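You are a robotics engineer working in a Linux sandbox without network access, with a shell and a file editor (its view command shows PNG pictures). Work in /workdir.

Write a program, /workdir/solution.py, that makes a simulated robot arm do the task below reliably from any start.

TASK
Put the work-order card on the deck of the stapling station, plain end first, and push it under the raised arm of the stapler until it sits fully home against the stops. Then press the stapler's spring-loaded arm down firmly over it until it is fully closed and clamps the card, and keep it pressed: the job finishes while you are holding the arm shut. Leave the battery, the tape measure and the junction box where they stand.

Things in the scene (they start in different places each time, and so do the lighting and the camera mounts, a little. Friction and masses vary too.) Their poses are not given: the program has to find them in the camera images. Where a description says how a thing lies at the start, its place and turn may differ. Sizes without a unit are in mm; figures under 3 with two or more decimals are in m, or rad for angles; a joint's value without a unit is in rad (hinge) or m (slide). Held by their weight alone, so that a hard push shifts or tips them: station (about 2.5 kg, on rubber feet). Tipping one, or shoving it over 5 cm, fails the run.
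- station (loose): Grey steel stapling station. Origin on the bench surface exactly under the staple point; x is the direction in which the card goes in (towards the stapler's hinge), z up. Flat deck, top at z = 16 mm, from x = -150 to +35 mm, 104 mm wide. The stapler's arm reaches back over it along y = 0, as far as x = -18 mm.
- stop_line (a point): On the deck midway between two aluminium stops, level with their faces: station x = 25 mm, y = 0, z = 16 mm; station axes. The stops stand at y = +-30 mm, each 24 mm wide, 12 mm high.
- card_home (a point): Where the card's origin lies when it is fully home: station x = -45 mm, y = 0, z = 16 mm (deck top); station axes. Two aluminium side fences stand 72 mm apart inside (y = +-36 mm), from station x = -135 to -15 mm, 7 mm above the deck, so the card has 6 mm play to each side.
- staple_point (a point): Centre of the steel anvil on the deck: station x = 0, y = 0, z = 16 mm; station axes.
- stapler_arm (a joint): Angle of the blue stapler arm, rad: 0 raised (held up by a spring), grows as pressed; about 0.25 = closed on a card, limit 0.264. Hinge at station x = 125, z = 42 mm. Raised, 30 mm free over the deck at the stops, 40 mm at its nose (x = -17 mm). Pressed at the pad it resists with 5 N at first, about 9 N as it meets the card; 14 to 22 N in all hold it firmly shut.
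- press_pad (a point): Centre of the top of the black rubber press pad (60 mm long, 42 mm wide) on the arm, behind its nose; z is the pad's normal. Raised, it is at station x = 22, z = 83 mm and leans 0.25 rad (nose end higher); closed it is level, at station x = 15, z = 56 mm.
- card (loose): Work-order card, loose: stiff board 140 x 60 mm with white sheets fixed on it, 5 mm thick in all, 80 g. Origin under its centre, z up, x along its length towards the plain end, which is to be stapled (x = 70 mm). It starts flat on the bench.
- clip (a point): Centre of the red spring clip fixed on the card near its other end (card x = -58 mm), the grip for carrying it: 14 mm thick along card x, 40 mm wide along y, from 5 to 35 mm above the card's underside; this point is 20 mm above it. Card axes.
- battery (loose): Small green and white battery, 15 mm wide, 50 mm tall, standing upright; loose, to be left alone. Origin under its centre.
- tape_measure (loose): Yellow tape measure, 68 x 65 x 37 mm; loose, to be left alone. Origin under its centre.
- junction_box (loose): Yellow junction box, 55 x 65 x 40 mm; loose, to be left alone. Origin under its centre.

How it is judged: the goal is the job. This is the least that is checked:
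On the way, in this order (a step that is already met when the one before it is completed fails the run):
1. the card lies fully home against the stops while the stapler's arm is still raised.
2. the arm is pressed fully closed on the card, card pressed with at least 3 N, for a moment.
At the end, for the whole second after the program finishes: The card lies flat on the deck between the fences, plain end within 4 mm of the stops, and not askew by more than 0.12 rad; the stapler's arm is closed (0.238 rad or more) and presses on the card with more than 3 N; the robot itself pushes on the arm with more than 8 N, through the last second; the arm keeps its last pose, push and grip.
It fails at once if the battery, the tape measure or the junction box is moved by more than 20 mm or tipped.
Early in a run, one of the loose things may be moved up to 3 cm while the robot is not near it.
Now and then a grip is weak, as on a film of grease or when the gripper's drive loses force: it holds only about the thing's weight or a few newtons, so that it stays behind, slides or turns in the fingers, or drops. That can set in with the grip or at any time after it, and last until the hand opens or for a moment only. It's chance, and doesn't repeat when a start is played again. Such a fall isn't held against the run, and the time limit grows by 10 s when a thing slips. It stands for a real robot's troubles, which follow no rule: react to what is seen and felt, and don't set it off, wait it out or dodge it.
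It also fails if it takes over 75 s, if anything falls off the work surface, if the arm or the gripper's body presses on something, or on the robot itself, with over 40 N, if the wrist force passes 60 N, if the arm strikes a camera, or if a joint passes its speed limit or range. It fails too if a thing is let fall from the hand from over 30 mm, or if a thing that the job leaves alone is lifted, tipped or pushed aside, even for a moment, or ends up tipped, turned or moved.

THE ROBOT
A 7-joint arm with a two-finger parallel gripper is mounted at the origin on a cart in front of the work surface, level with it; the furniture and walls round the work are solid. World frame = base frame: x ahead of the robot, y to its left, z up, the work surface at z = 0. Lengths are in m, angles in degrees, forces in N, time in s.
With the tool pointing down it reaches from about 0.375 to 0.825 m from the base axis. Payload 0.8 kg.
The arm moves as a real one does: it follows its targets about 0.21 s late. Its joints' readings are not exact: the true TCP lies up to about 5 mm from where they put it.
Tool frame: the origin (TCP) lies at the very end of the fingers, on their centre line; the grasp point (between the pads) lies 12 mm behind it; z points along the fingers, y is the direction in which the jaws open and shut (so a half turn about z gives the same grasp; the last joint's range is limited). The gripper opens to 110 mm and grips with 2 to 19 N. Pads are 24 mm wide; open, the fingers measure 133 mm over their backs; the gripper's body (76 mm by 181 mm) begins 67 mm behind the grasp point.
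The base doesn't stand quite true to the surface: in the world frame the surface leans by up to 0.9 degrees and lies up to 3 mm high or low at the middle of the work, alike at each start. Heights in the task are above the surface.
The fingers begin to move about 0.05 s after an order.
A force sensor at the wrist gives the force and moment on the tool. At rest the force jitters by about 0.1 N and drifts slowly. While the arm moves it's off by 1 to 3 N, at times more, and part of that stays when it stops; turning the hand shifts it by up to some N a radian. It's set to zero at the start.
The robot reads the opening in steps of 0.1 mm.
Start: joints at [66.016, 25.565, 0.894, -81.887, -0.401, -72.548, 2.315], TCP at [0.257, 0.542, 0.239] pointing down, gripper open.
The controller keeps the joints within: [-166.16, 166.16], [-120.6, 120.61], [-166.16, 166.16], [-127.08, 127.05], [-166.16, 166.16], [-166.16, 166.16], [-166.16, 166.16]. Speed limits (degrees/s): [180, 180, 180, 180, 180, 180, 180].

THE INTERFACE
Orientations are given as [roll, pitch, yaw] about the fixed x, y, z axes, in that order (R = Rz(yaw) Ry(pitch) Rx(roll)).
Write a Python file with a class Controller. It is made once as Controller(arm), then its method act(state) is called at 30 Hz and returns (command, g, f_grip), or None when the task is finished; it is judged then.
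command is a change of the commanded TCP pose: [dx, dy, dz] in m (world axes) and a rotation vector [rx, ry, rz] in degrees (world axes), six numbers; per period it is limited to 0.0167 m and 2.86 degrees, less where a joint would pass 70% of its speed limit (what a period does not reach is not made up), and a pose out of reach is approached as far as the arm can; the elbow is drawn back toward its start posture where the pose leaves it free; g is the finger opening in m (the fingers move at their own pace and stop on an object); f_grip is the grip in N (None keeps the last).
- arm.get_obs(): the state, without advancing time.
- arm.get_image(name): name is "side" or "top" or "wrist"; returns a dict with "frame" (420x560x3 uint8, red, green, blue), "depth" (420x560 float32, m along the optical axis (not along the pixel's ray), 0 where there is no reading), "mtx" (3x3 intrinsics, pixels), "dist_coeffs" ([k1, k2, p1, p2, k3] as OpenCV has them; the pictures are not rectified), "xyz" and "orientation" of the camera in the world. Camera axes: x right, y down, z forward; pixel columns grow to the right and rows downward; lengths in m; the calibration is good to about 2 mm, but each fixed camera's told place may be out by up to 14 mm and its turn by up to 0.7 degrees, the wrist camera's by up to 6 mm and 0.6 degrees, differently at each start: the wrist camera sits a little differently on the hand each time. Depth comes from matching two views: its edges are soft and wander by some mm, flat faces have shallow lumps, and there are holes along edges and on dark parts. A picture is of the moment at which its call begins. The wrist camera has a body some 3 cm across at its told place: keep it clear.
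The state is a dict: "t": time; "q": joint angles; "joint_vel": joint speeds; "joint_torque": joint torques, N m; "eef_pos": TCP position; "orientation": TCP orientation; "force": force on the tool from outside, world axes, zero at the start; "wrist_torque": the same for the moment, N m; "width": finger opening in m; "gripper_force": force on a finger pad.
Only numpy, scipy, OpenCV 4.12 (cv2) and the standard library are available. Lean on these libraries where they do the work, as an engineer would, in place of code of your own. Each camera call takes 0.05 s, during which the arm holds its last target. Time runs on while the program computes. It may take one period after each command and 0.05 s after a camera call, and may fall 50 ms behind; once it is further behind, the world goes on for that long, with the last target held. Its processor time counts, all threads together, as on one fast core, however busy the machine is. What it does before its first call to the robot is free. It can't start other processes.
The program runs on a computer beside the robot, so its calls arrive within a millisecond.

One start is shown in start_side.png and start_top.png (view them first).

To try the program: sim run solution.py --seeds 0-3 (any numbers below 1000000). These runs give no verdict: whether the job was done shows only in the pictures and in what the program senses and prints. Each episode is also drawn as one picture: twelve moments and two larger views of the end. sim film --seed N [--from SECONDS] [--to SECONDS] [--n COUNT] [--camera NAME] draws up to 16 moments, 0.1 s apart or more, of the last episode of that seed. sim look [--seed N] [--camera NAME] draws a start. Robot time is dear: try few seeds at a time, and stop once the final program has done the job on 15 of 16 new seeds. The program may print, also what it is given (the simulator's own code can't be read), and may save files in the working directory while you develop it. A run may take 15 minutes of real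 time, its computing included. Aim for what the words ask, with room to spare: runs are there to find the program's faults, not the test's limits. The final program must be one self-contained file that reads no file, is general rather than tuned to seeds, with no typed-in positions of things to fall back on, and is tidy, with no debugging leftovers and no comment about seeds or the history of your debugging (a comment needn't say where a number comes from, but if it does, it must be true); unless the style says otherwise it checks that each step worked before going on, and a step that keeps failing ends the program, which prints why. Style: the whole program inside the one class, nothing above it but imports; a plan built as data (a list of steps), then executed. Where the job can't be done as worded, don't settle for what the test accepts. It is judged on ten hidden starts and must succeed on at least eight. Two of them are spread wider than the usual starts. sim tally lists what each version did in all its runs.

View /workdir/start_side.png

View /workdir/start_top.png

```bash
cd /workdir; ls -la; sim --help; sim run --help; sim look --help; sim film --help; nproc; python3 -c "import numpy, scipy, cv2; print(numpy.__version__, scipy.__version__, cv2.__version__)"
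```

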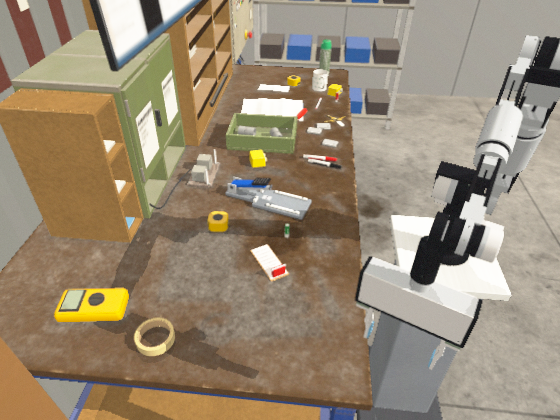

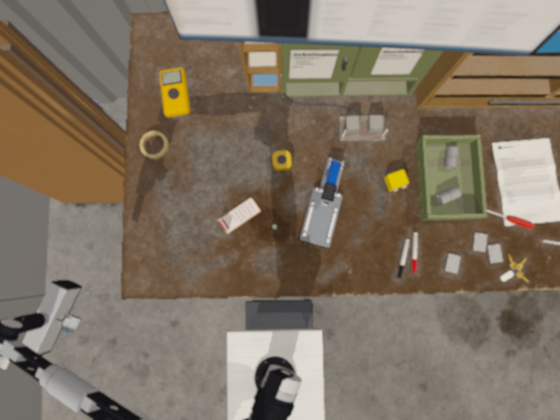

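```text
total 664
drwxr-xr-x  3 agent agent   4096 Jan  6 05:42 .
drwxr-xr-x 23 root  root    4096 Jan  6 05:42 ..
drwxr-xr-x  2 agent agent   4096 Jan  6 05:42 pics
-rw-r--r--  1 agent agent 383772 Jan  1  1970 start_side.png
-rw-r--r--  1 agent agent 278609 Jan  1  1970 start_top.png
usage: sim [-h] {run,look,film,tally} ...

positional arguments:
  {run,look,film,tally}

options:
  -h, --help            show this help message and exit
usage: sim run [-h] [--seeds SEEDS] [--film] program

positional arguments:
  program

options:
  -h, --help     show this help message and exit
  --seeds SEEDS
  --film
usage: sim look [-h] [--seed SEED] [--camera CAMERA]

options:
  -h, --help       show this help message and exit
  --seed SEED
  --camera CAMERA
usage: sim film [-h] [--seed SEED] [--from START] [--to STOP] [--n N]
                [--camera CAMERA]

options:
  -h, --help       show this help message and exit
  --seed SEED
  --from START
  --to STOP
  --n N
  --camera CAMERA
4
2.3.5 1.16.1 4.12.0
```

```bash
cd /workdir; for s in 1 2 3 4 5 6; do sim look --seed $s --camera top; done; sim look --seed 1 --camera wrist; ls pics; sim tally
```

```text
picture: /workdir/pics/look_1.png
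picture: /workdir/pics/look_2.png
picture: /workdir/pics/look_3.png
picture: /workdir/pics/look_4.png
picture: /workdir/pics/look_5.png
picture: /workdir/pics/look_6.png
picture: /workdir/pics/look_7.png
look_1.png
look_2.png
look_3.png
look_4.png
look_5.png
look_6.png
look_7.png
no runs yet
```

```bash
cd /workdir; python3 -c "
import cv2, numpy as np
ims=[cv2.imread(f'pics/look_{i}.png') for i in range(1,7)]
print(ims[0].shape)
cv2.imwrite('m.png', np.vstack([np.hstack(ims[:3]),np.hstack(ims[3:])]))"
```

View /workdir/m.png

View /workdir/pics/look_7.png

```text
(420, 560, 3)
```

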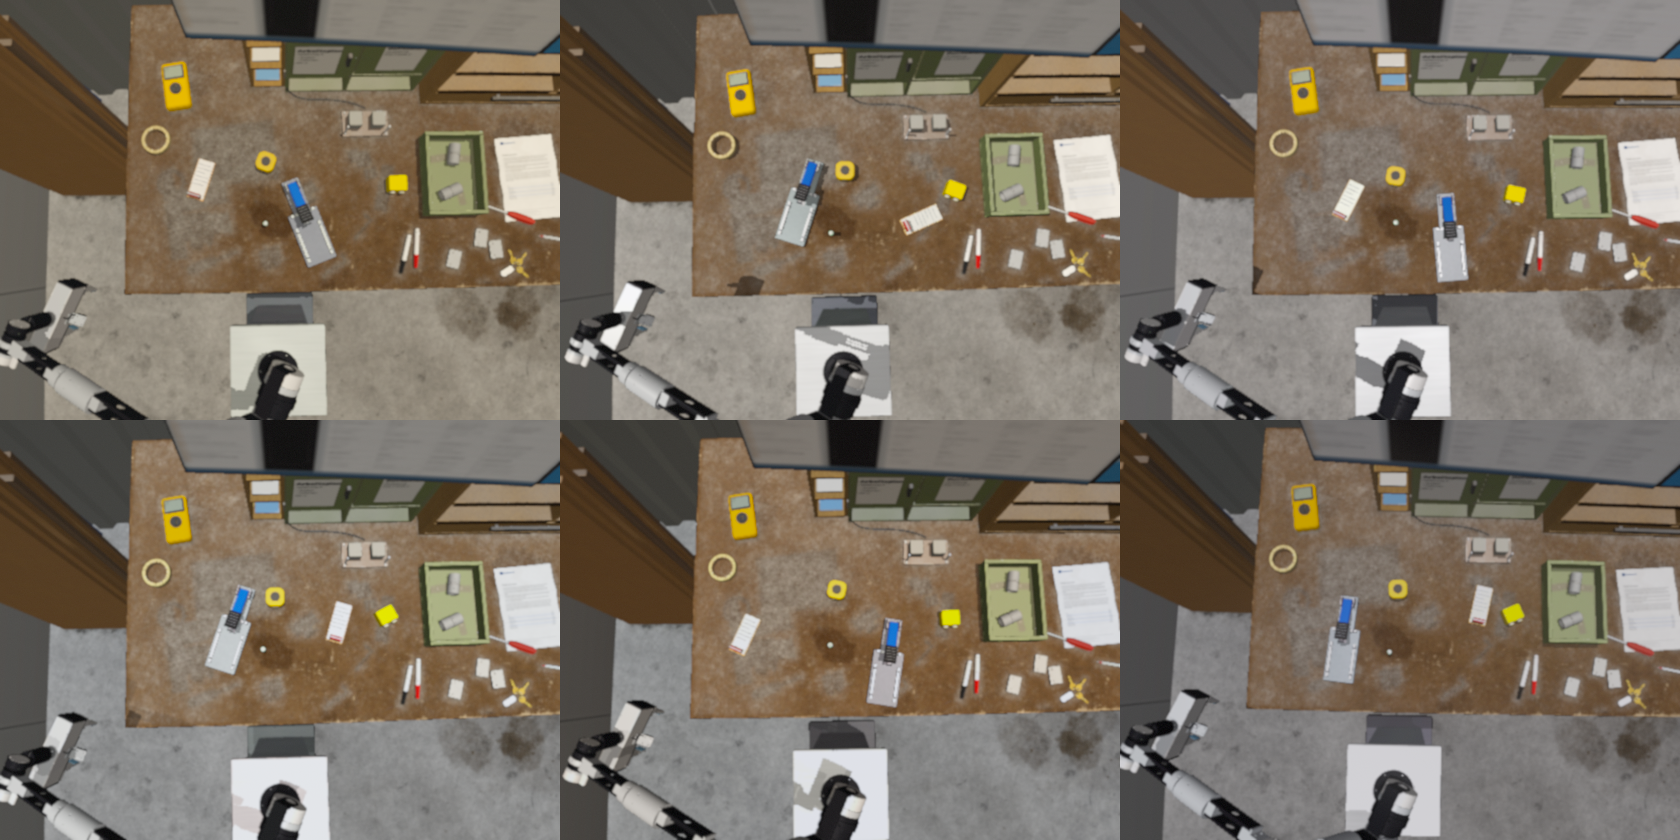

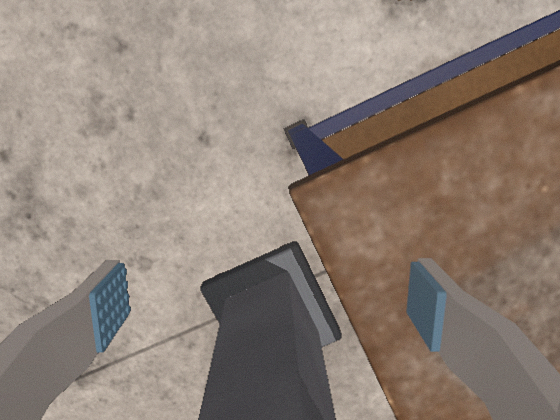

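```bash
cd /workdir; mkdir -p data; cat > probe.py <<'E'
import numpy as np, pickle, time
class Controller:
    def __init__(s, arm):
        s.arm=arm
    def act(s, st):
        d={n:s.arm.get_image(n) for n in ("top","side","wrist")}
        d['st']=st
        print(st)
        for n in ("top","side","wrist"):
            print(n,{k:v for k,v in d[n].items() if k not in('frame','depth')})
        pickle.dump(d,open(f'/workdir/data/p_{int(d["top"]["frame"].sum())}.pkl','wb'))
        return None
E
sim run probe.py --seeds 0-1; ls data pics
```

```text
seed 0: ran (1.45 s)
  peaks (forces smoothed over 0.04 s; joint_speed as a share of its limit): {'wrist_N': 0.1, 'joint_speed': 0.0}
  printed:
    {'t': 0.0, 'q': array([ 66.01567999,  25.60106529,   0.90049338, -81.93752673,
            -0.39071219, -72.55077204,   2.31722995]), 'joint_vel': array([-0.14315107, -0.06192233, -0.12799111, -0.01110853,  0.06007174,
            0.26027437,  0.01847505]), 'joint_torque': array([-1.76049160e-01, -2.08897849e+01, -6.12743880e-01,  8.92658699e+00,
           -3.42345149e-01, -1.94826042e-02,  1.25759073e-02]), 'eef_pos': array([0.25683934, 0.54185857, 0.23777862]), 'orientation': array([-1.79986962e+02,  8.67879649e-02,  6.46282934e+01]), 'force': array([0., 0., 0.]), 'wrist_torque': array([-0.00278157, -0.00179922, -0.00418392]), 'gripper_force': 0.0, 'width': 0.109888}
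    top {'mtx': array([[402.98416584,   0.        , 285.64235741],
           [  0.        , 402.98416584, 208.53122946],
           [  0.        ,   0.        ,   1.        ]]), 'dist_coeffs': array([-0.05147566,  0.        ,  0.        ,  0.        ,  0.        ]), 'xyz': array([ 0.42687177, -0.01376312,  1.38533236]), 'orientation': array([-1.73804595e+02,  1.01231386e-01, -9.01740126e+01])}
    side {'mtx': array([[423.31613511,   0.        , 274.8261683 ],
           [  0.        , 423.31613511, 212.81865302],
           [  0.        ,   0.        ,   1.        ]]), 'dist_coeffs': array([0.02086683, 0.        , 0.        , 0.        , 0.        ]), 'xyz': array([0.44104232, 0.9831105 , 0.90979604]), 'orientation': array([-129.35102723,   -0.20711148, -174.08849289])}
    wrist {'mtx': array([[417.35500758,   0.        , 275.5409895 ],
           [  0.        , 417.35500758, 208.66623879],
           [  0.        ,   0.        ,   1.        ]]), 'dist_coeffs': array([-0.03897202,  0.        ,  0.        ,  0.        ,  0.        ]), 'xyz': array([0.28573772, 0.60414844, 0.38990053]), 'orientation': array([ 1.65116944e+02,  1.49765866e-02, -2.53961518e+01])}
seed 1: ran (1.45 s)
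  peaks (forces smoothed over 0.04 s; joint_speed as a share of its limit): {'wrist_N': 0.1, 'joint_speed': 0.0}
  printed:
    {'t': 0.0, 'q': array([ 66.01727268,  25.60252492,   0.89827223, -81.93911208,
            -0.39026227, -72.54655928,   2.31408188]), 'joint_vel': array([-0.12086659, -0.00532773,  0.16275322,  0.12072537,  0.07920089,
            0.14460051,  0.06213441]), 'joint_torque': array([-1.74203092e-01, -2.08760484e+01, -6.06140241e-01,  8.94293876e+00,
           -3.30108843e-01, -1.42068235e-02,  1.23608306e-02]), 'eef_pos': array([0.25684399, 0.54186473, 0.23775342]), 'orientation': array([-1.79987414e+02,  8.56154307e-02,  6.46309044e+01]), 'force': array([0., 0., 0.]), 'wrist_torque': array([ 0.00412874, -0.00944636,  0.0027948 ]), 'gripper_force': 0.0, 'width': 0.109888}
    top {'mtx': array([[402.98416584,   0.        , 285.64235741],
           [  0.        , 402.98416584, 208.53122946],
           [  0.        ,   0.        ,   1.        ]]), 'dist_coeffs': array([-0.05147566,  0.        ,  0.        ,  0.        ,  0.        ]), 'xyz': array([ 0.41665665, -0.02140095,  1.37456476]), 'orientation': array([-175.17610693,    0.1910934 ,  -91.08672587])}
    side {'mtx': array([[423.31613511,   0.        , 274.8261683 ],
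           [  0.        , 423.31613511, 212.81865302],
           [  0.        ,   0.        ,   1.        ]]), 'dist_coeffs': array([0.02086683, 0.        , 0.        , 0.        , 0.        ]), 'xyz': array([0.45906443, 0.98719714, 0.93381148]), 'orientation': array([-129.8893476 ,   -0.3214139 , -175.25766974])}
    wrist {'mtx': array([[417.35500758,   0.        , 275.5409895 ],
           [  0.        , 417.35500758, 208.66623879],
           [  0.        ,   0.        ,   1.        ]]), 'dist_coeffs': array([-0.03897202,  0.        ,  0.        ,  0.        ,  0.        ]), 'xyz': array([0.28574099, 0.60414641, 0.38989697]), 'orientation': array([ 1.65116944e+02,  1.49765866e-02, -2.53961518e+01])}
2 run
data:
p_78883581.pkl
p_83544080.pkl

pics:
look_1.png
look_2.png
look_3.png
look_4.png
look_5.png
look_6.png
look_7.png
```

```bash
cd /workdir; cat > util.py <<'E'
import numpy as np, cv2, pickle, glob
from scipy.spatial.transform import Rotation as Rot
def cloud(im):
    h,w=im['depth'].shape
    uv=np.stack(np.meshgrid(np.arange(w),np.arange(h)),-1).reshape(-1,1,2).astype(np.float32)
    n=cv2.undistortPoints(uv,im['mtx'],im['dist_coeffs']).reshape(h,w,2)
    r=np.dstack([n,np.ones((h,w))])@Rot.from_euler('xyz',im['orientation'],degrees=True).as_matrix().T
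    return im['xyz']+r*im['depth'][...,None]
def ortho(im,x0,x1,y0,y1,z,res):
    xs=np.arange(x1,x0,-res); ys=np.arange(y1,y0,-res)
    X,Y=np.meshgrid(xs,ys,indexing='ij')
    P=np.stack([X,Y,np.full_like(X,z)],-1).reshape(-1,3)
    R=Rot.from_euler('xyz',im['orientation'],degrees=True).as_matrix()
    uv=cv2.projectPoints((P-im['xyz'])@R,np.zeros(3),np.zeros(3),im['mtx'],im['dist_coeffs'])[0].reshape(*X.shape,2).astype(np.float32)
    return cv2.remap(im['frame'],uv[...,0],uv[...,1],cv2.INTER_CUBIC),cv2.remap(cloud(im)[...,2].astype(np.float32),uv[...,0],uv[...,1],cv2.INTER_NEAREST)
def hcol(z,a=-0.02,b=0.09):
    return cv2.applyColorMap((np.clip((z-a)/(b-a),0,1)*255).astype(np.uint8),cv2.COLORMAP_TURBO)
E
python3 -c "
from util import *
rows=[]
for f in sorted(glob.glob('data/p_*')):
    d=pickle.load(open(f,'rb'))
    c,z=ortho(d['top'],0.2,0.9,-0.55,0.55,0.0,0.0014)
    rows.append(np.hstack([c[...,::-1],hcol(z)]))
cv2.imwrite('m.png',np.vstack(rows))"
```

View /workdir/m.png

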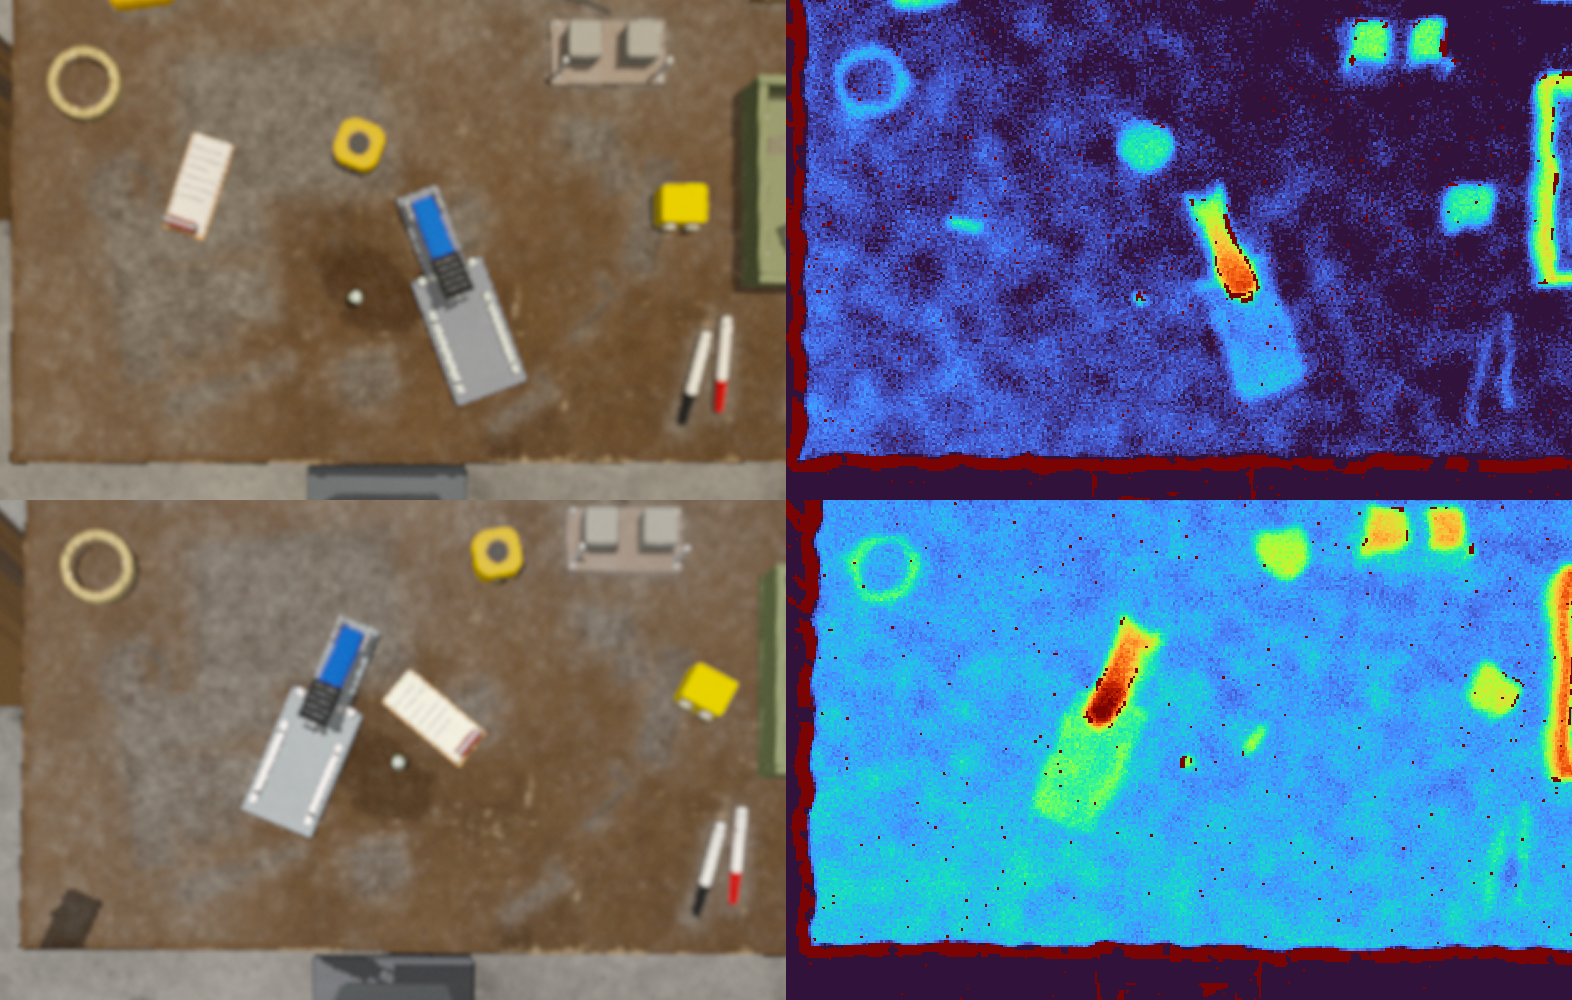

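```bash
cd /workdir; cat > probe2.py <<'E'
import numpy as np, pickle, cv2
from scipy.spatial.transform import Rotation as Rot
class Controller:
    def __init__(s, arm):
        s.arm=arm; s.gen=None; s.g=0.06; s.log=[]; s.ims=[]
    def act(s, st):
        s.st=st
        if s.gen is None:
            s.p=st['eef_pos'].copy(); s.R=Rot.from_euler('xyz',st['orientation'],degrees=True); s.gen=s.run()
        s.log.append((st,s.p.copy()))
        return next(s.gen,None)
    def move(s,p,yaw,v=0.3):
        R=Rot.from_euler('xyz',[180,0,yaw],degrees=True)
        dp=np.array(p)-s.p; dr=(R*s.R.inv()).as_rotvec(degrees=True)
        T=max(np.linalg.norm(dp)/v,np.linalg.norm(dr)/50,0.3)*1.5
        n=int(T*30); u=np.linspace(0,1,n+1); u=np.diff(3*u*u-2*u**3)
        for k in u:
            s.p=s.p+dp*k
            yield np.r_[dp*k,dr*k],s.g,None
        s.R=R
        for k in range(15): yield np.zeros(6),s.g,None
        print(np.round(p,3),yaw,s.st['eef_pos'].round(4),s.st['orientation'].round(2),s.st['q'].round(1),s.st['force'].round(2),round(s.st['t'],1))
    def snap(s):
        d=s.arm.get_image('wrist'); d['st']=s.st; s.ims.append(d)
    def run(s):
        c=np.array([0.588,0.293]); cy=-17
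        o=np.array([0.492,-0.085]); oy=21
        ax=lambda a:np.array([np.cos(np.radians(a)),np.sin(np.radians(a))])
        yield from s.move([*(c+0.04*ax(cy)),0.16],cy+90); s.snap()
        yield from s.move([*c,0.08],cy+90); s.snap()
        yield from s.move([*c,0.16],cy+90)
        yield from s.move([*(o-0.05*ax(oy)),0.16],oy+90); s.snap()
        yield from s.move([*(o-0.10*ax(oy)),0.10],oy+90); s.snap()
        yield from s.move([*(o-0.16*ax(oy)),0.06],oy+90); s.snap()
        yield from s.move([*(o-0.20*ax(oy)),0.045],oy+90); s.snap()
        yield from s.move([*(o-0.16*ax(oy)),0.16],oy+90)
        yield from s.move([*(o-0.05*ax(oy)),0.16],oy); s.snap()
        yield from s.move([*(o-0.05*ax(oy)),0.16],oy-90); s.snap()
        pickle.dump((s.ims,s.log),open('/workdir/data/w1.pkl','wb'))
E
sim run probe2.py --seeds 1; python3 -c "
from util import *
ims,log=pickle.load(open('data/w1.pkl','rb'))
a=[i['frame'][...,::-1] for i in ims]+[hcol(cloud(ims[3])[...,2])]
cv2.imwrite('m.png',np.vstack([np.hstack(a[i:i+3]) for i in (0,3,6)]))"
```

View /workdir/m.png

```text
seed 1: ran (19.23 s)
  peaks (forces smoothed over 0.04 s; joint_speed as a share of its limit): {'wrist_N': 1.27, 'joint_speed': 0.33}
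  printed:
    [0.626 0.281 0.16 ] 73 [0.6261 0.2821 0.161 ] [ 1.7999e+02 -1.1000e-01  7.3060e+01] [ 25.5  39.    0.8 -71.1  -0.5 -69.8 -46.7] [ 0.18  0.66 -0.15] 2.8
    [0.588 0.293 0.08 ] 73 [0.5894 0.2935 0.0819] [179.93  -0.18  73.  ] [ 27.9  40.1   0.6 -81.3  -0.4 -58.4 -44.5] [ 1.05  0.74 -0.44] 3.8
    [0.588 0.293 0.16 ] 73 [0.5875 0.2932 0.159 ] [-1.7992e+02  3.0000e-02  7.3010e+01] [ 27.6  35.6   1.2 -77.4  -0.7 -67.1 -44.2] [0.5  0.45 0.01] 4.7
    [ 0.445 -0.103  0.16 ] 111 [ 0.446  -0.102   0.1611] [ 1.7995e+02 -6.0000e-02  1.1107e+02] [  -6.2   14.8   -4.9 -109.5    1.6  -55.8 -122.9] [ 1.23  2.45 -0.05] 7.3
    [ 0.399 -0.121  0.1  ] 111 [ 0.3996 -0.1204  0.1016] [ 1.7992e+02 -5.0000e-02  1.1102e+02] [  -8.4   16.    -6.5 -118.6    2.6  -45.5 -127.4] [1.12 2.37 0.01] 8.3
    [ 0.343 -0.142  0.06 ] 111 [ 0.3433 -0.1424  0.0611] [ 1.7996e+02 -8.0000e-02  1.1094e+02] [  -9.3   17.1  -11.4 -126.     5.6  -37.4 -135.7] [1.67 2.63 0.24] 9.3
    [ 0.305 -0.157  0.045] 111 [ 0.3083 -0.1571  0.0468] [1.7981e+02 7.0000e-02 1.1107e+02] [   4.1   22.4  -32.  -126.7   20.5  -35.6 -153.8] [ 1.92  2.28 -0.09] 10.3
    [ 0.343 -0.142  0.16 ] 111 [ 0.3404 -0.1423  0.1591] [-179.8    -0.18  110.87] [  15.7   12.3  -38.1 -116.9    9.4  -54.  -138.3] [ 1.1   2.29 -0.23] 11.4
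    [ 0.445 -0.103  0.16 ] 21 [ 0.4484 -0.1031  0.1624] [179.83  -0.29  21.06] [  13.6   20.6  -29.4 -105.4   11.9  -56.8  -41.8] [-1.98 -0.7  -0.13] 14.6
    [ 0.445 -0.103  0.16 ] -69 [ 0.4464 -0.1027  0.1613] [-1.7993e+02 -1.4000e-01 -6.8970e+01] [   9.7   19.   -24.2 -106.4    9.1  -56.4   50.6] [-5.09  3.62  0.39] 17.9
seed 1 drawn, picture: /workdir/pics/film_3_1.png
1 run
```

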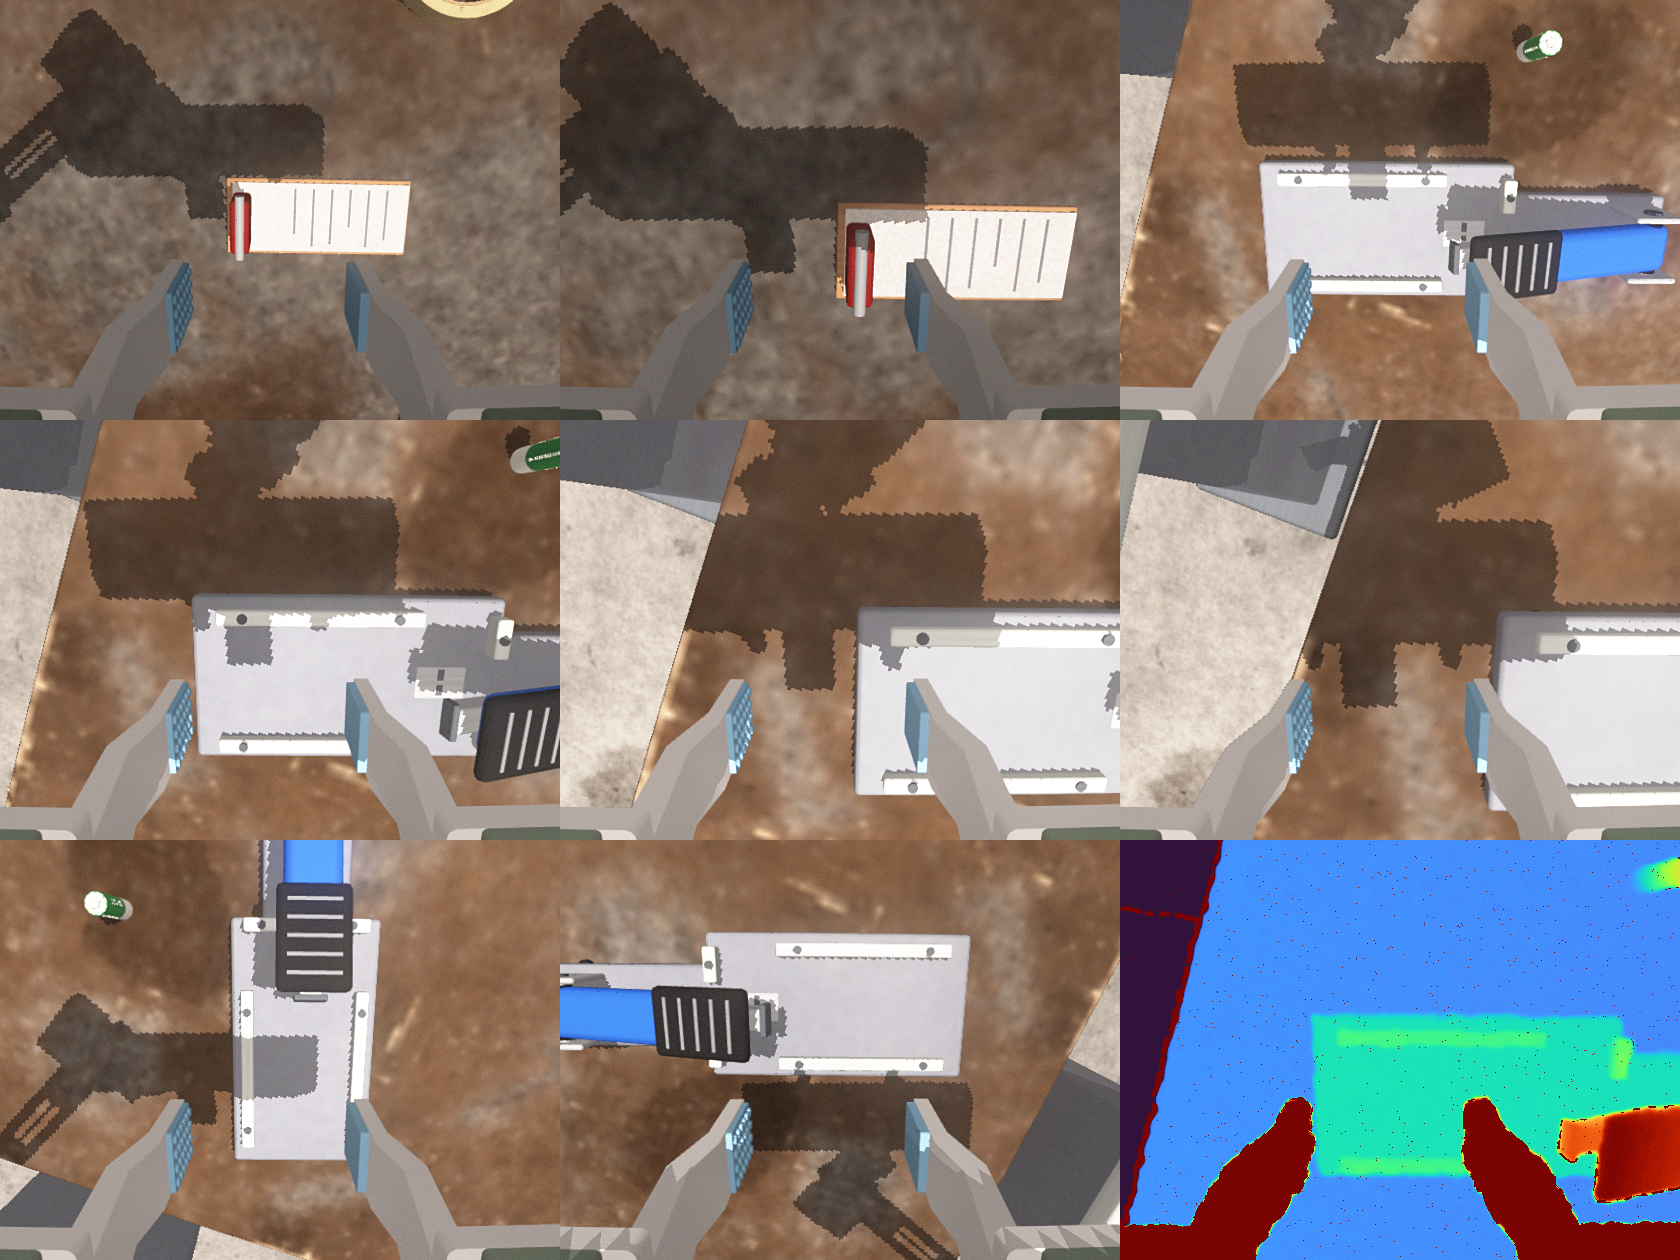

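```bash
cd /workdir; python3 -c "
from util import *
ims,log=pickle.load(open('data/w1.pkl','rb'))
for im in ims:
    st=im['st']; Rt=Rot.from_euler('xyz',st['orientation'],degrees=True); Rc=Rot.from_euler('xyz',im['orientation'],degrees=True)
    P=cloud(im); ok=(im['depth']>0)&(abs(P[...,2])<0.01); Q=P[ok]
    for _ in range(4):
        A=np.c_[Q[:,:2]-st['eef_pos'][:2],np.ones(len(Q))]; c=np.linalg.lstsq(A,Q[:,2],rcond=None)[0]; r=Q[:,2]-A@c; Q=Q[abs(r)<2.5*r.std()]
    print(Rt.inv().apply(im['xyz']-st['eef_pos']).round(4),(Rt.inv()*Rc).as_euler('xyz',degrees=True).round(2),'tilt',np.degrees(c[:2]).round(2),'z',c[2].round(4),r.std().round(5))
a=[]
for i in (2,3,6,7):
    c,z=ortho(ims[i],0.32,0.62,-0.26,0.0,0.016,0.0006); a.append(np.vstack([c[...,::-1],hcol(z,-0.005,0.04)]))
cv2.imwrite('m.png',np.hstack(a))
a=[]
for i in (0,1):
    c,z=ortho(ims[i],0.55,0.75,0.2,0.36,0.005,0.0004); a+= [c[...,::-1],hcol(z,-0.005,0.04)]
cv2.imwrite('m2.png',np.hstack(a))
"

```

View /workdir/m.png

View /workdir/m2.png

```text
[ 0.0684 -0.0006 -0.1522] [-14.8   -0.    90.03] tilt [-0.29  0.22] z -0.0012 0.00071
[ 0.0684 -0.0006 -0.1522] [-14.79  -0.    90.03] tilt [-0.29  0.22] z -0.0007 0.00066
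[ 0.0684 -0.0006 -0.1522] [-14.8   -0.    90.03] tilt [-0.25 -0.1 ] z -0.0002 0.00071
[ 0.0684 -0.0006 -0.1522] [-14.8   -0.    90.03] tilt [-0.26 -0.13] z 0.0001 0.00067
[ 0.0684 -0.0006 -0.1522] [-14.8   -0.    90.02] tilt [-0.27 -0.2 ] z 0.0005 0.00063
[ 0.0684 -0.0006 -0.1522] [-14.8   -0.    90.02] tilt [-0.32 -0.33] z 0.001 0.00062
[ 0.0684 -0.0006 -0.1522] [-14.8   -0.    90.02] tilt [-0.28  0.01] z -0.0 0.00071
[ 0.0684 -0.0006 -0.1522] [-14.8   -0.    90.03] tilt [-0.04  0.06] z -0.0 0.00071
```

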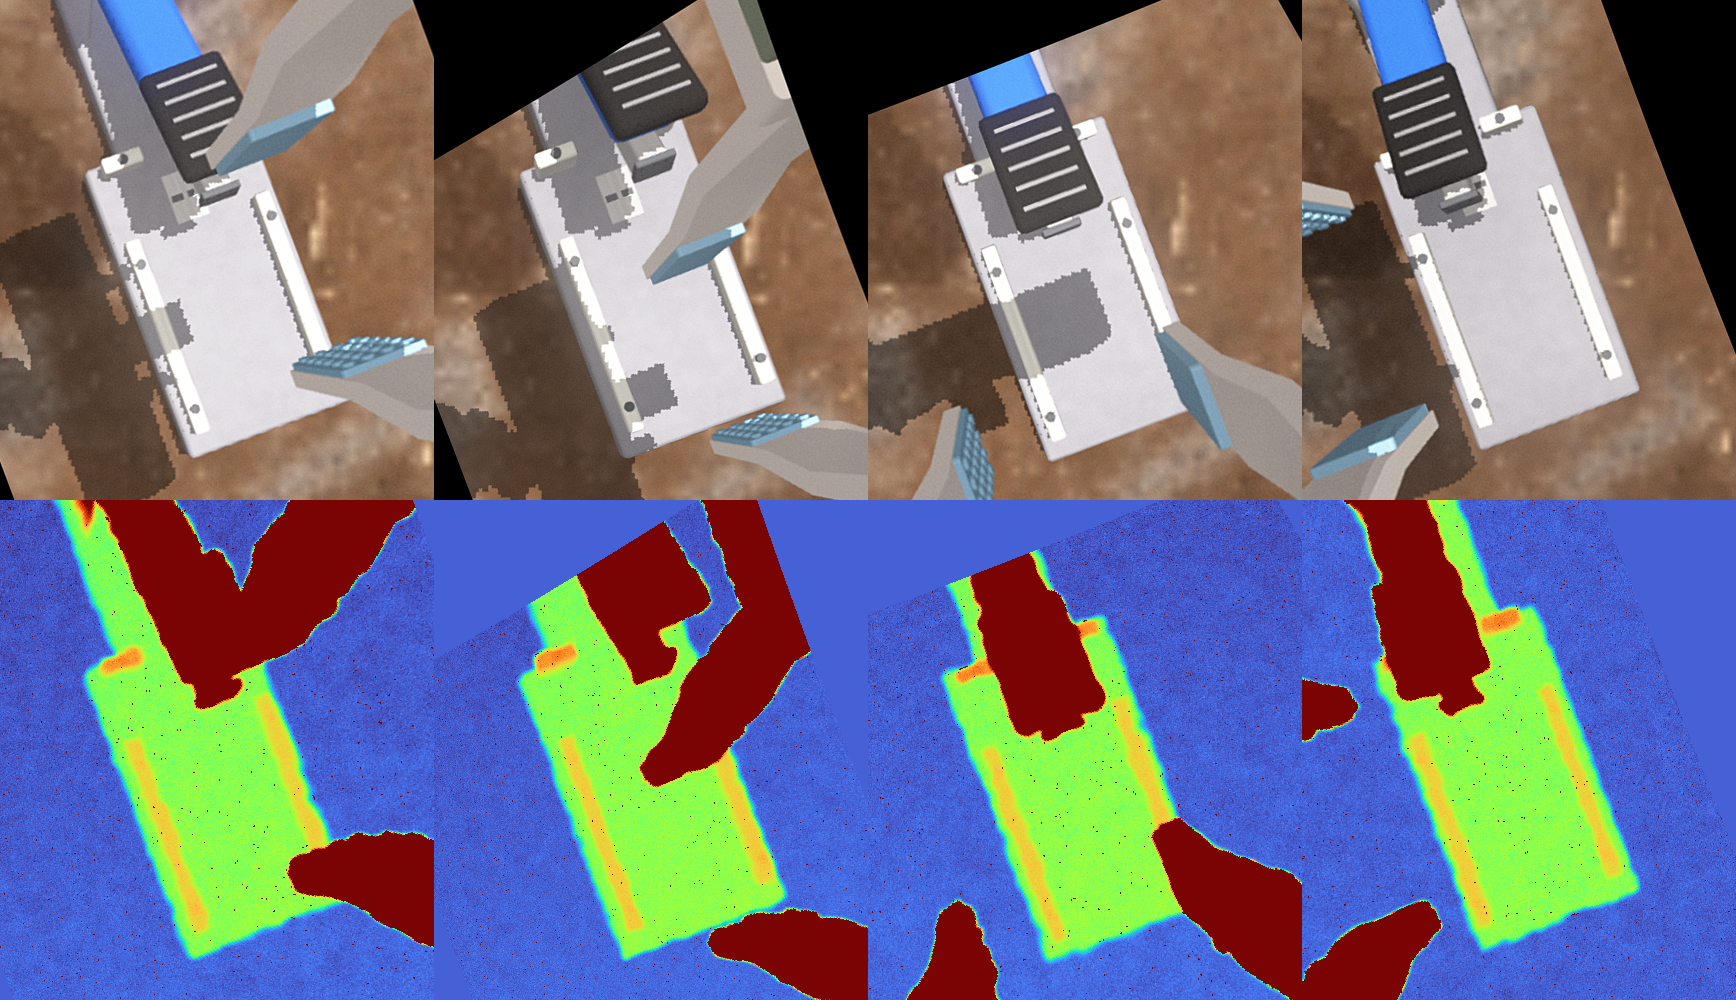

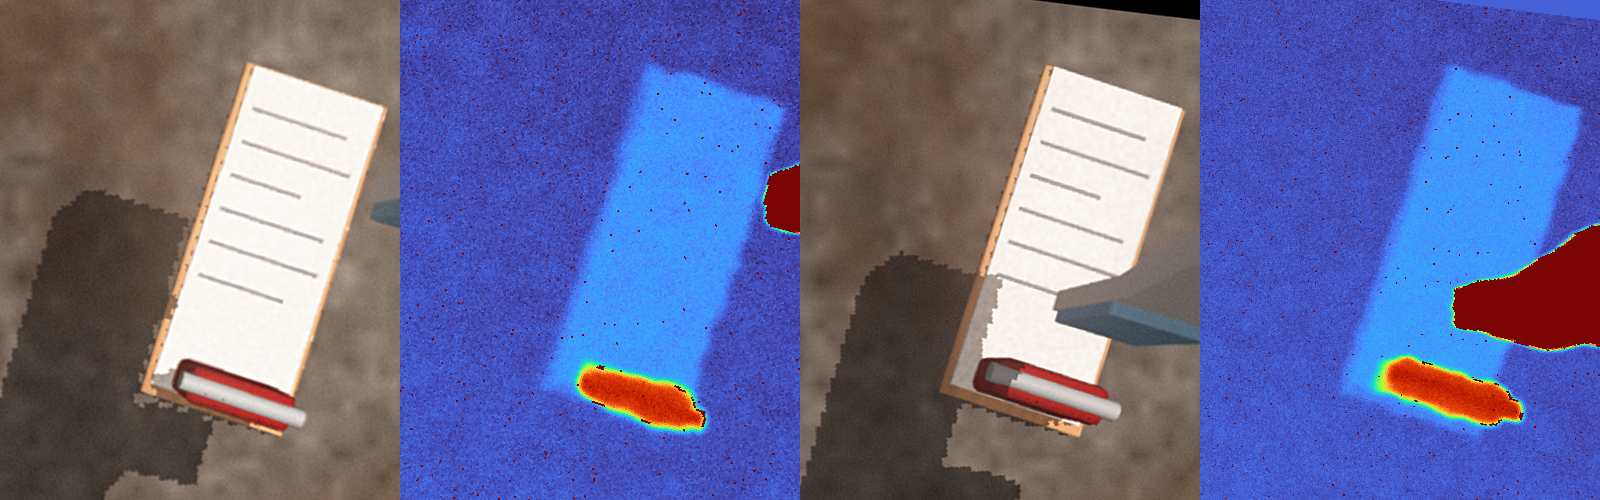

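```bash
cd /workdir; rm pics/look_*; for s in $(seq 10 39); do sim look --seed $s --camera top; done > looks.txt; python3 -c "
import cv2, numpy as np
fs=[l.split()[-1] for l in open('looks.txt')]
ims=[cv2.imread(f)[90:310,130:450] for f in fs]
for i,im in enumerate(ims): cv2.putText(im,str(10+i),(3,15),0,0.5,(0,255,255),1)
cv2.imwrite('m.png', np.vstack([np.hstack(ims[i:i+5]) for i in range(0,30,5)]))
from util import *
ims,log=pickle.load(open('data/w1.pkl','rb'))
d=pickle.load(open('data/p_78883581.pkl','rb'))['wrist']
cv2.imwrite('m2.png',np.vstack([cv2.resize(i['frame'][240:380,60:480,::-1],None,fx=3.5,fy=3.5,interpolation=cv2.INTER_CUBIC) for i in (d,ims[7])]))
"
```

View /workdir/m.png

View /workdir/m2.png

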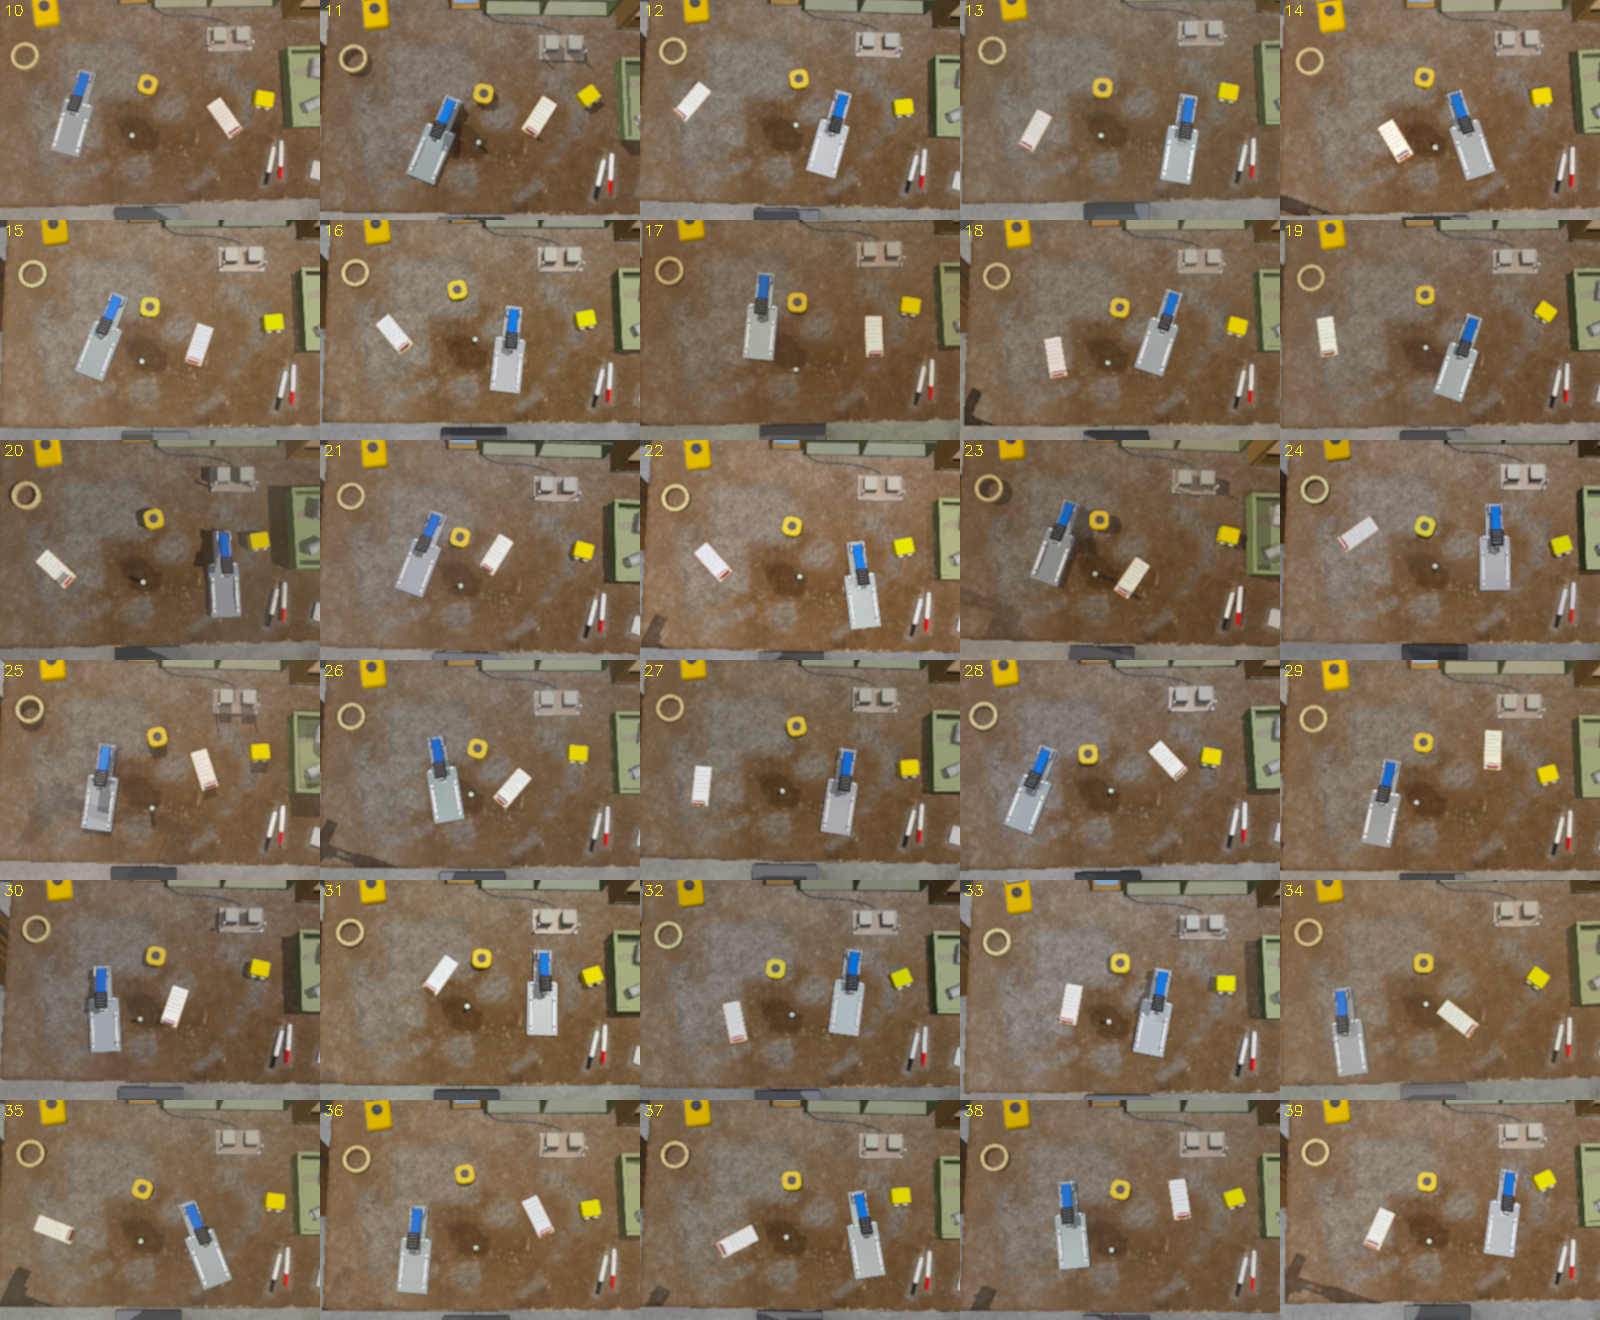

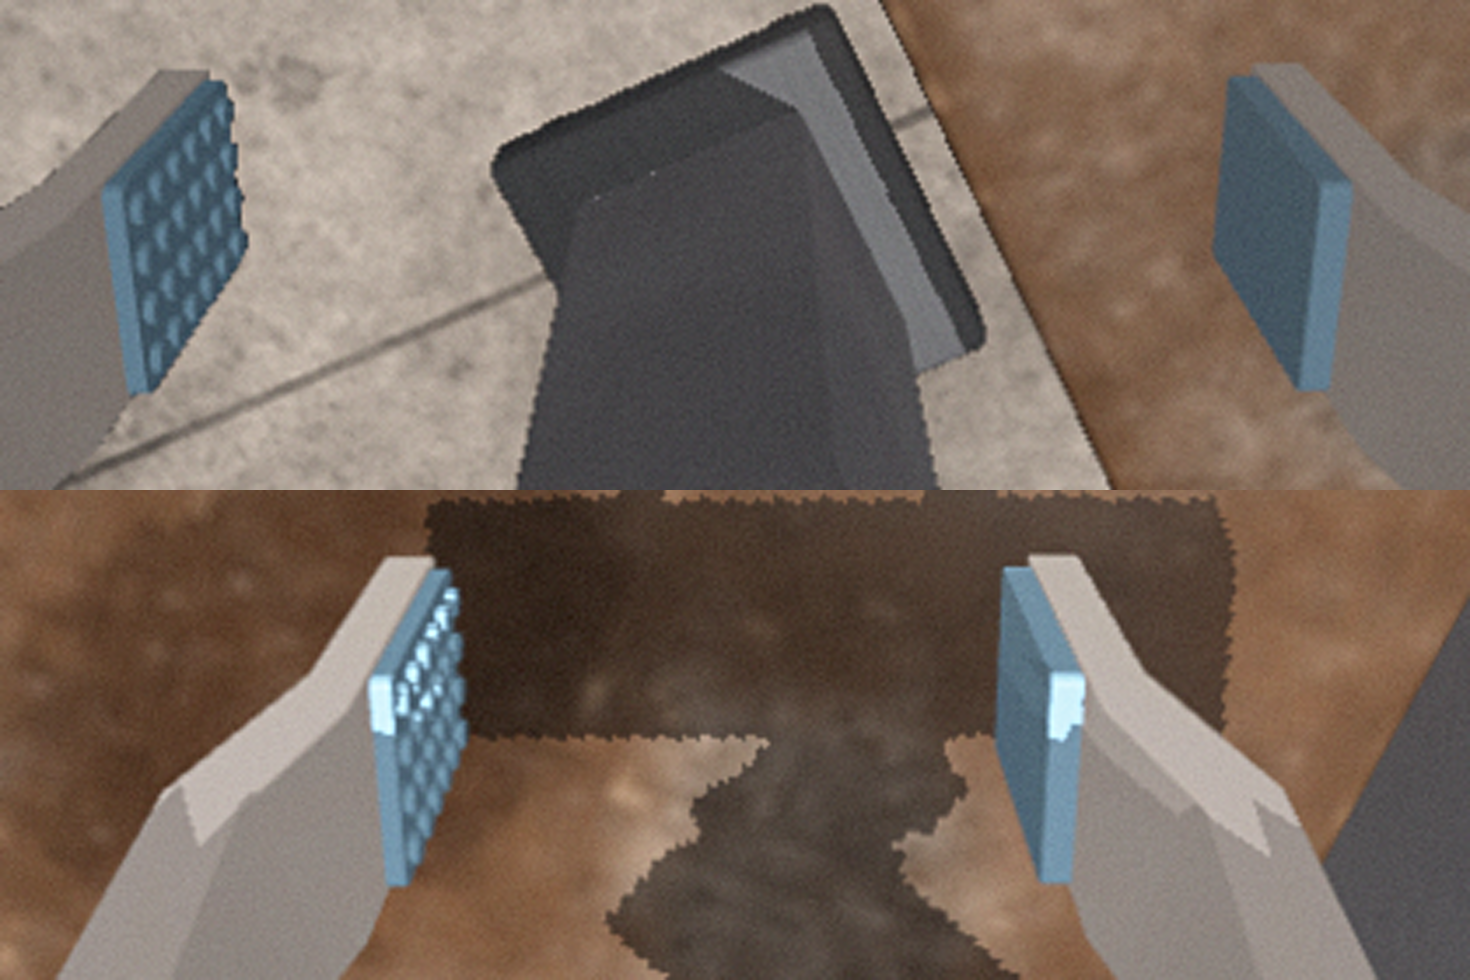

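```bash
cd /workdir; for s in $(seq 0 39); do sim look --seed $s --camera wrist; done > looksw.txt; cat > t1.py <<'E'
from util import *
d=pickle.load(open('data/p_78883581.pkl','rb')); im=d['wrist']; st=d['st']
Rt=Rot.from_euler('xyz',st['orientation'],degrees=True); Rc=Rot.from_euler('xyz',im['orientation'],degrees=True)
Rr=Rt.inv()*Rc; c=Rt.inv().apply(im['xyz']-st['eef_pos'])
def cal(fr,w):
    hsv=cv2.cvtColor(fr,cv2.COLOR_RGB2HSV)
    m=cv2.inRange(hsv,(88,35,30),(110,255,255)); m[:230]=0
    m=cv2.morphologyEx(m,cv2.MORPH_OPEN,np.ones((3,3)))
    n,l,s,ce=cv2.connectedComponentsWithStats(m); k=1+np.argsort(-s[1:,4])[:2]; k=k[np.argsort(ce[k,0])]
    cs=[]
    for j in k:
        M=cv2.moments(cv2.convexHull(cv2.findNonZero((l==j).astype(np.uint8)))); cs.append([M['m10']/M['m00'],M['m01']/M['m00']])
    r=cv2.undistortPoints(np.array(cs)[:,None],im['mtx'],im['dist_coeffs'])[:,0]; r=Rr.apply(np.c_[r,[1,1]]); r/=r[:,2:]
    t=(w+0.0035)/abs(r[0,1]-r[1,1])
    return c+t*r.mean(0), s[k,4]
o=[]
for l in open('looksw.txt'):
    p,a=cal(cv2.imread(l.split()[-1])[...,::-1].copy(),0.1099); o.append(p); print((p*1000).round(1),a)
o=np.array(o)*1000; print(o.mean(0),o.std(0),o.min(0),o.max(0))
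ims,log=pickle.load(open('data/w1.pkl','rb'))
for i in ims: print((cal(i['frame'],i['st']['width'])[0]*1000).round(1),i['st']['width'])
t=np.array([s['t'] for s,p in log]);P=np.array([s['eef_pos'] for s,p in log]);C=np.array([p for s,p in log])
for k in range(3,10): print(k,np.abs(P[k:]-C[:-k]).max(0).round(4),np.abs(P[k:]-C[:-k]).mean(0).round(4))
for k in range(84,140,2): print(round(t[k],2),((P[k]-C[k])*1000).round(1),log[k][0]['force'].round(1))
E
python3 t1.py
```

```text
[ -3.8   2.3 -18.5] [2246 2640]
[ -2.9  -3.5 -17.8] [2364 2342]
[ -4.9   1.5 -16.3] [2143 2498]
[ -0.3   0.7 -19.4] [2333 2619]
[  0.7   0.6 -12.5] [2095 2296]
[  3.7   2.1 -14.7] [2146 2456]
[ -0.8   2.3 -21.4] [2406 2784]
[ -0.7  -1.  -18.4] [2361 2471]
[ -2.1  -1.3 -18.2] [2330 2433]
[ -0.5   3.  -18.6] [2232 2623]
[ -4.1  -3.3 -13.9] [2199 2240]
[ -5.2   2.5 -14.9] [2117 2417]
[  1.4   0.1 -20.8] [2452 2703]
[ -0.7   3.7 -19.6] [2265 2732]
[ -3.2   1.9 -18. ] [2200 2548]
[  0.2  -4.8 -20.9] [2581 2505]
[ -3.7  -0.3 -20.1] [2380 2520]
[  2.9  -0.2 -20.8] [2451 2646]
[ -4.1   1.5 -20.9] [2334 2669]
[ -1.9  -2.5 -17. ] [2311 2403]
[ -0.4   0.8 -19.3] [2335 2659]
[  1.4   0.9 -18.7] [2351 2580]
[ -2.6   1.4 -15. ] [2144 2385]
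[ -2.    1.3 -21.9] [2405 2741]
[  4.2  -4.  -15.1] [2359 2315]
[ -3.1  -3.2 -17.4] [2347 2405]
[ -5.1  -0.7 -18.6] [2290 2520]
[ -0.2   4.2 -15. ] [2081 2497]
[  2.2  -1.9 -14.8] [2283 2368]
[ -3.8   1.1 -19.8] [2313 2589]
[ -3.8   0.6 -14.5] [2161 2411]
[  2.5   5.1 -17.7] [2168 2663]
[  0.   -0.2 -19.9] [2377 2624]
[  5.    0.7 -16.3] [2290 2556]
[ -4.2  -1.6 -17.6] [2314 2396]
[ -4.1   1.6 -13. ] [2009 2297]
[  0.2   2.8 -14.1] [2070 2424]
[ -2.   -0.8 -13.3] [2160 2293]
[ -3.3   1.7 -18.9] [2258 2591]
[  1.7   3.1 -17.1] [2200 2584]
[ -1.18565753   0.4512594  -17.51788274] [2.70683663 2.28307497 2.53802416] [ -5.21292558  -4.8332263  -21.91270254] [  4.95075985   5.09984721 -12.5075151 ]
[ -3.3  -3.4 -17.6] 0.059976
[ -3.9  -3.2 -18.4] 0.059976
[ 32.7  11.1 -73.9] 0.059976
[ -2.7  -3.4 -16.8] 0.059976
[ -2.6  -3.4 -16.8] 0.059976
[ -2.8  -3.4 -17. ] 0.059976
[ -3.2  -3.4 -17.5] 0.059976
[ -3.2  -3.4 -17.5] 0.059976
3 [0.0265 0.0315 0.0326] [0.0061 0.0051 0.0046]
4 [0.0185 0.0221 0.0244] [0.0046 0.0037 0.0037]
5 [0.0123 0.0128 0.0169] [0.003  0.0023 0.0029]
6 [0.0094 0.0052 0.0125] [0.0017 0.0012 0.0022]
7 [0.0089 0.0074 0.0098] [0.0021 0.0017 0.0021]
8 [0.0165 0.0155 0.0165] [0.0034 0.0031 0.0025]
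9 [0.0241 0.0249 0.0242] [0.0047 0.0045 0.0031]
2.85 [0.7 0.5 2.3] [ 0.5  0.8 -0. ]
2.92 [ 5.3 -1.  11.7] [ 0.3  0.8 -0.1]
2.98 [13.8 -2.5 27.2] [0.1 0.8 0.5]
3.05 [22.7 -4.8 41.7] [ 1.2 -0.5  0.8]
3.12 [26.7 -6.  49. ] [ 1.7 -0.2  1. ]
3.18 [26.2 -5.4 48. ] [0.6 0.3 0.1]
3.25 [20.8 -3.  37.7] [ 1.2  1.5 -1.3]
3.32 [13.3 -0.5 23.7] [-0.2  0.8 -1.2]
3.38 [ 7.9  0.8 13.8] [ 0.  -0.3 -1.1]
3.45 [4.9 1.3 8.1] [ 0.1  1.  -0. ]
3.52 [3.4 1.  5.1] [-0.1  0.7 -0.4]
3.58 [2.7 0.7 3.6] [ 0.4  0.6 -0.8]
3.65 [2.1 0.5 2.7] [ 0.5  0.5 -0.6]
3.72 [1.6 0.4 2.2] [ 0.5  0.5 -0.3]
3.83 [1.  0.4 0.2] [ 0.4  0.8 -0.5]
3.9 [ 0.8  0.3 -9.5] [ 0.1  0.8 -0.2]
3.97 [  0.2   0.  -25. ] [ 0.6  0.9 -0.9]
4.03 [ -2.4  -1.4 -41.5] [ 0.5  1.2 -1.6]
4.1 [ -4.4  -2.5 -50.9] [-0.2  0.5 -1.6]
4.17 [ -3.9  -2.5 -50. ] [ 0.1  0.5 -0.5]
4.23 [ -2.8  -2.3 -39.4] [ 1.  -0.2 -0.4]
4.3 [ -2.   -2.1 -25.2] [1.2 0.5 0.5]
4.37 [ -1.6  -1.4 -14.9] [ 1.1 -0.   1.8]
4.43 [-1.5 -0.4 -8.6] [0.5 0.2 0.6]
4.5 [-1.4  0.3 -5.1] [0.7 0.7 0.8]
4.57 [-1.3  0.4 -3.2] [ 0.8  0.7 -0. ]
4.63 [-1.   0.3 -2.1] [ 0.9  0.6 -0.1]
4.7 [-0.7  0.2 -1.3] [ 0.3  0.2 -0.2]
```

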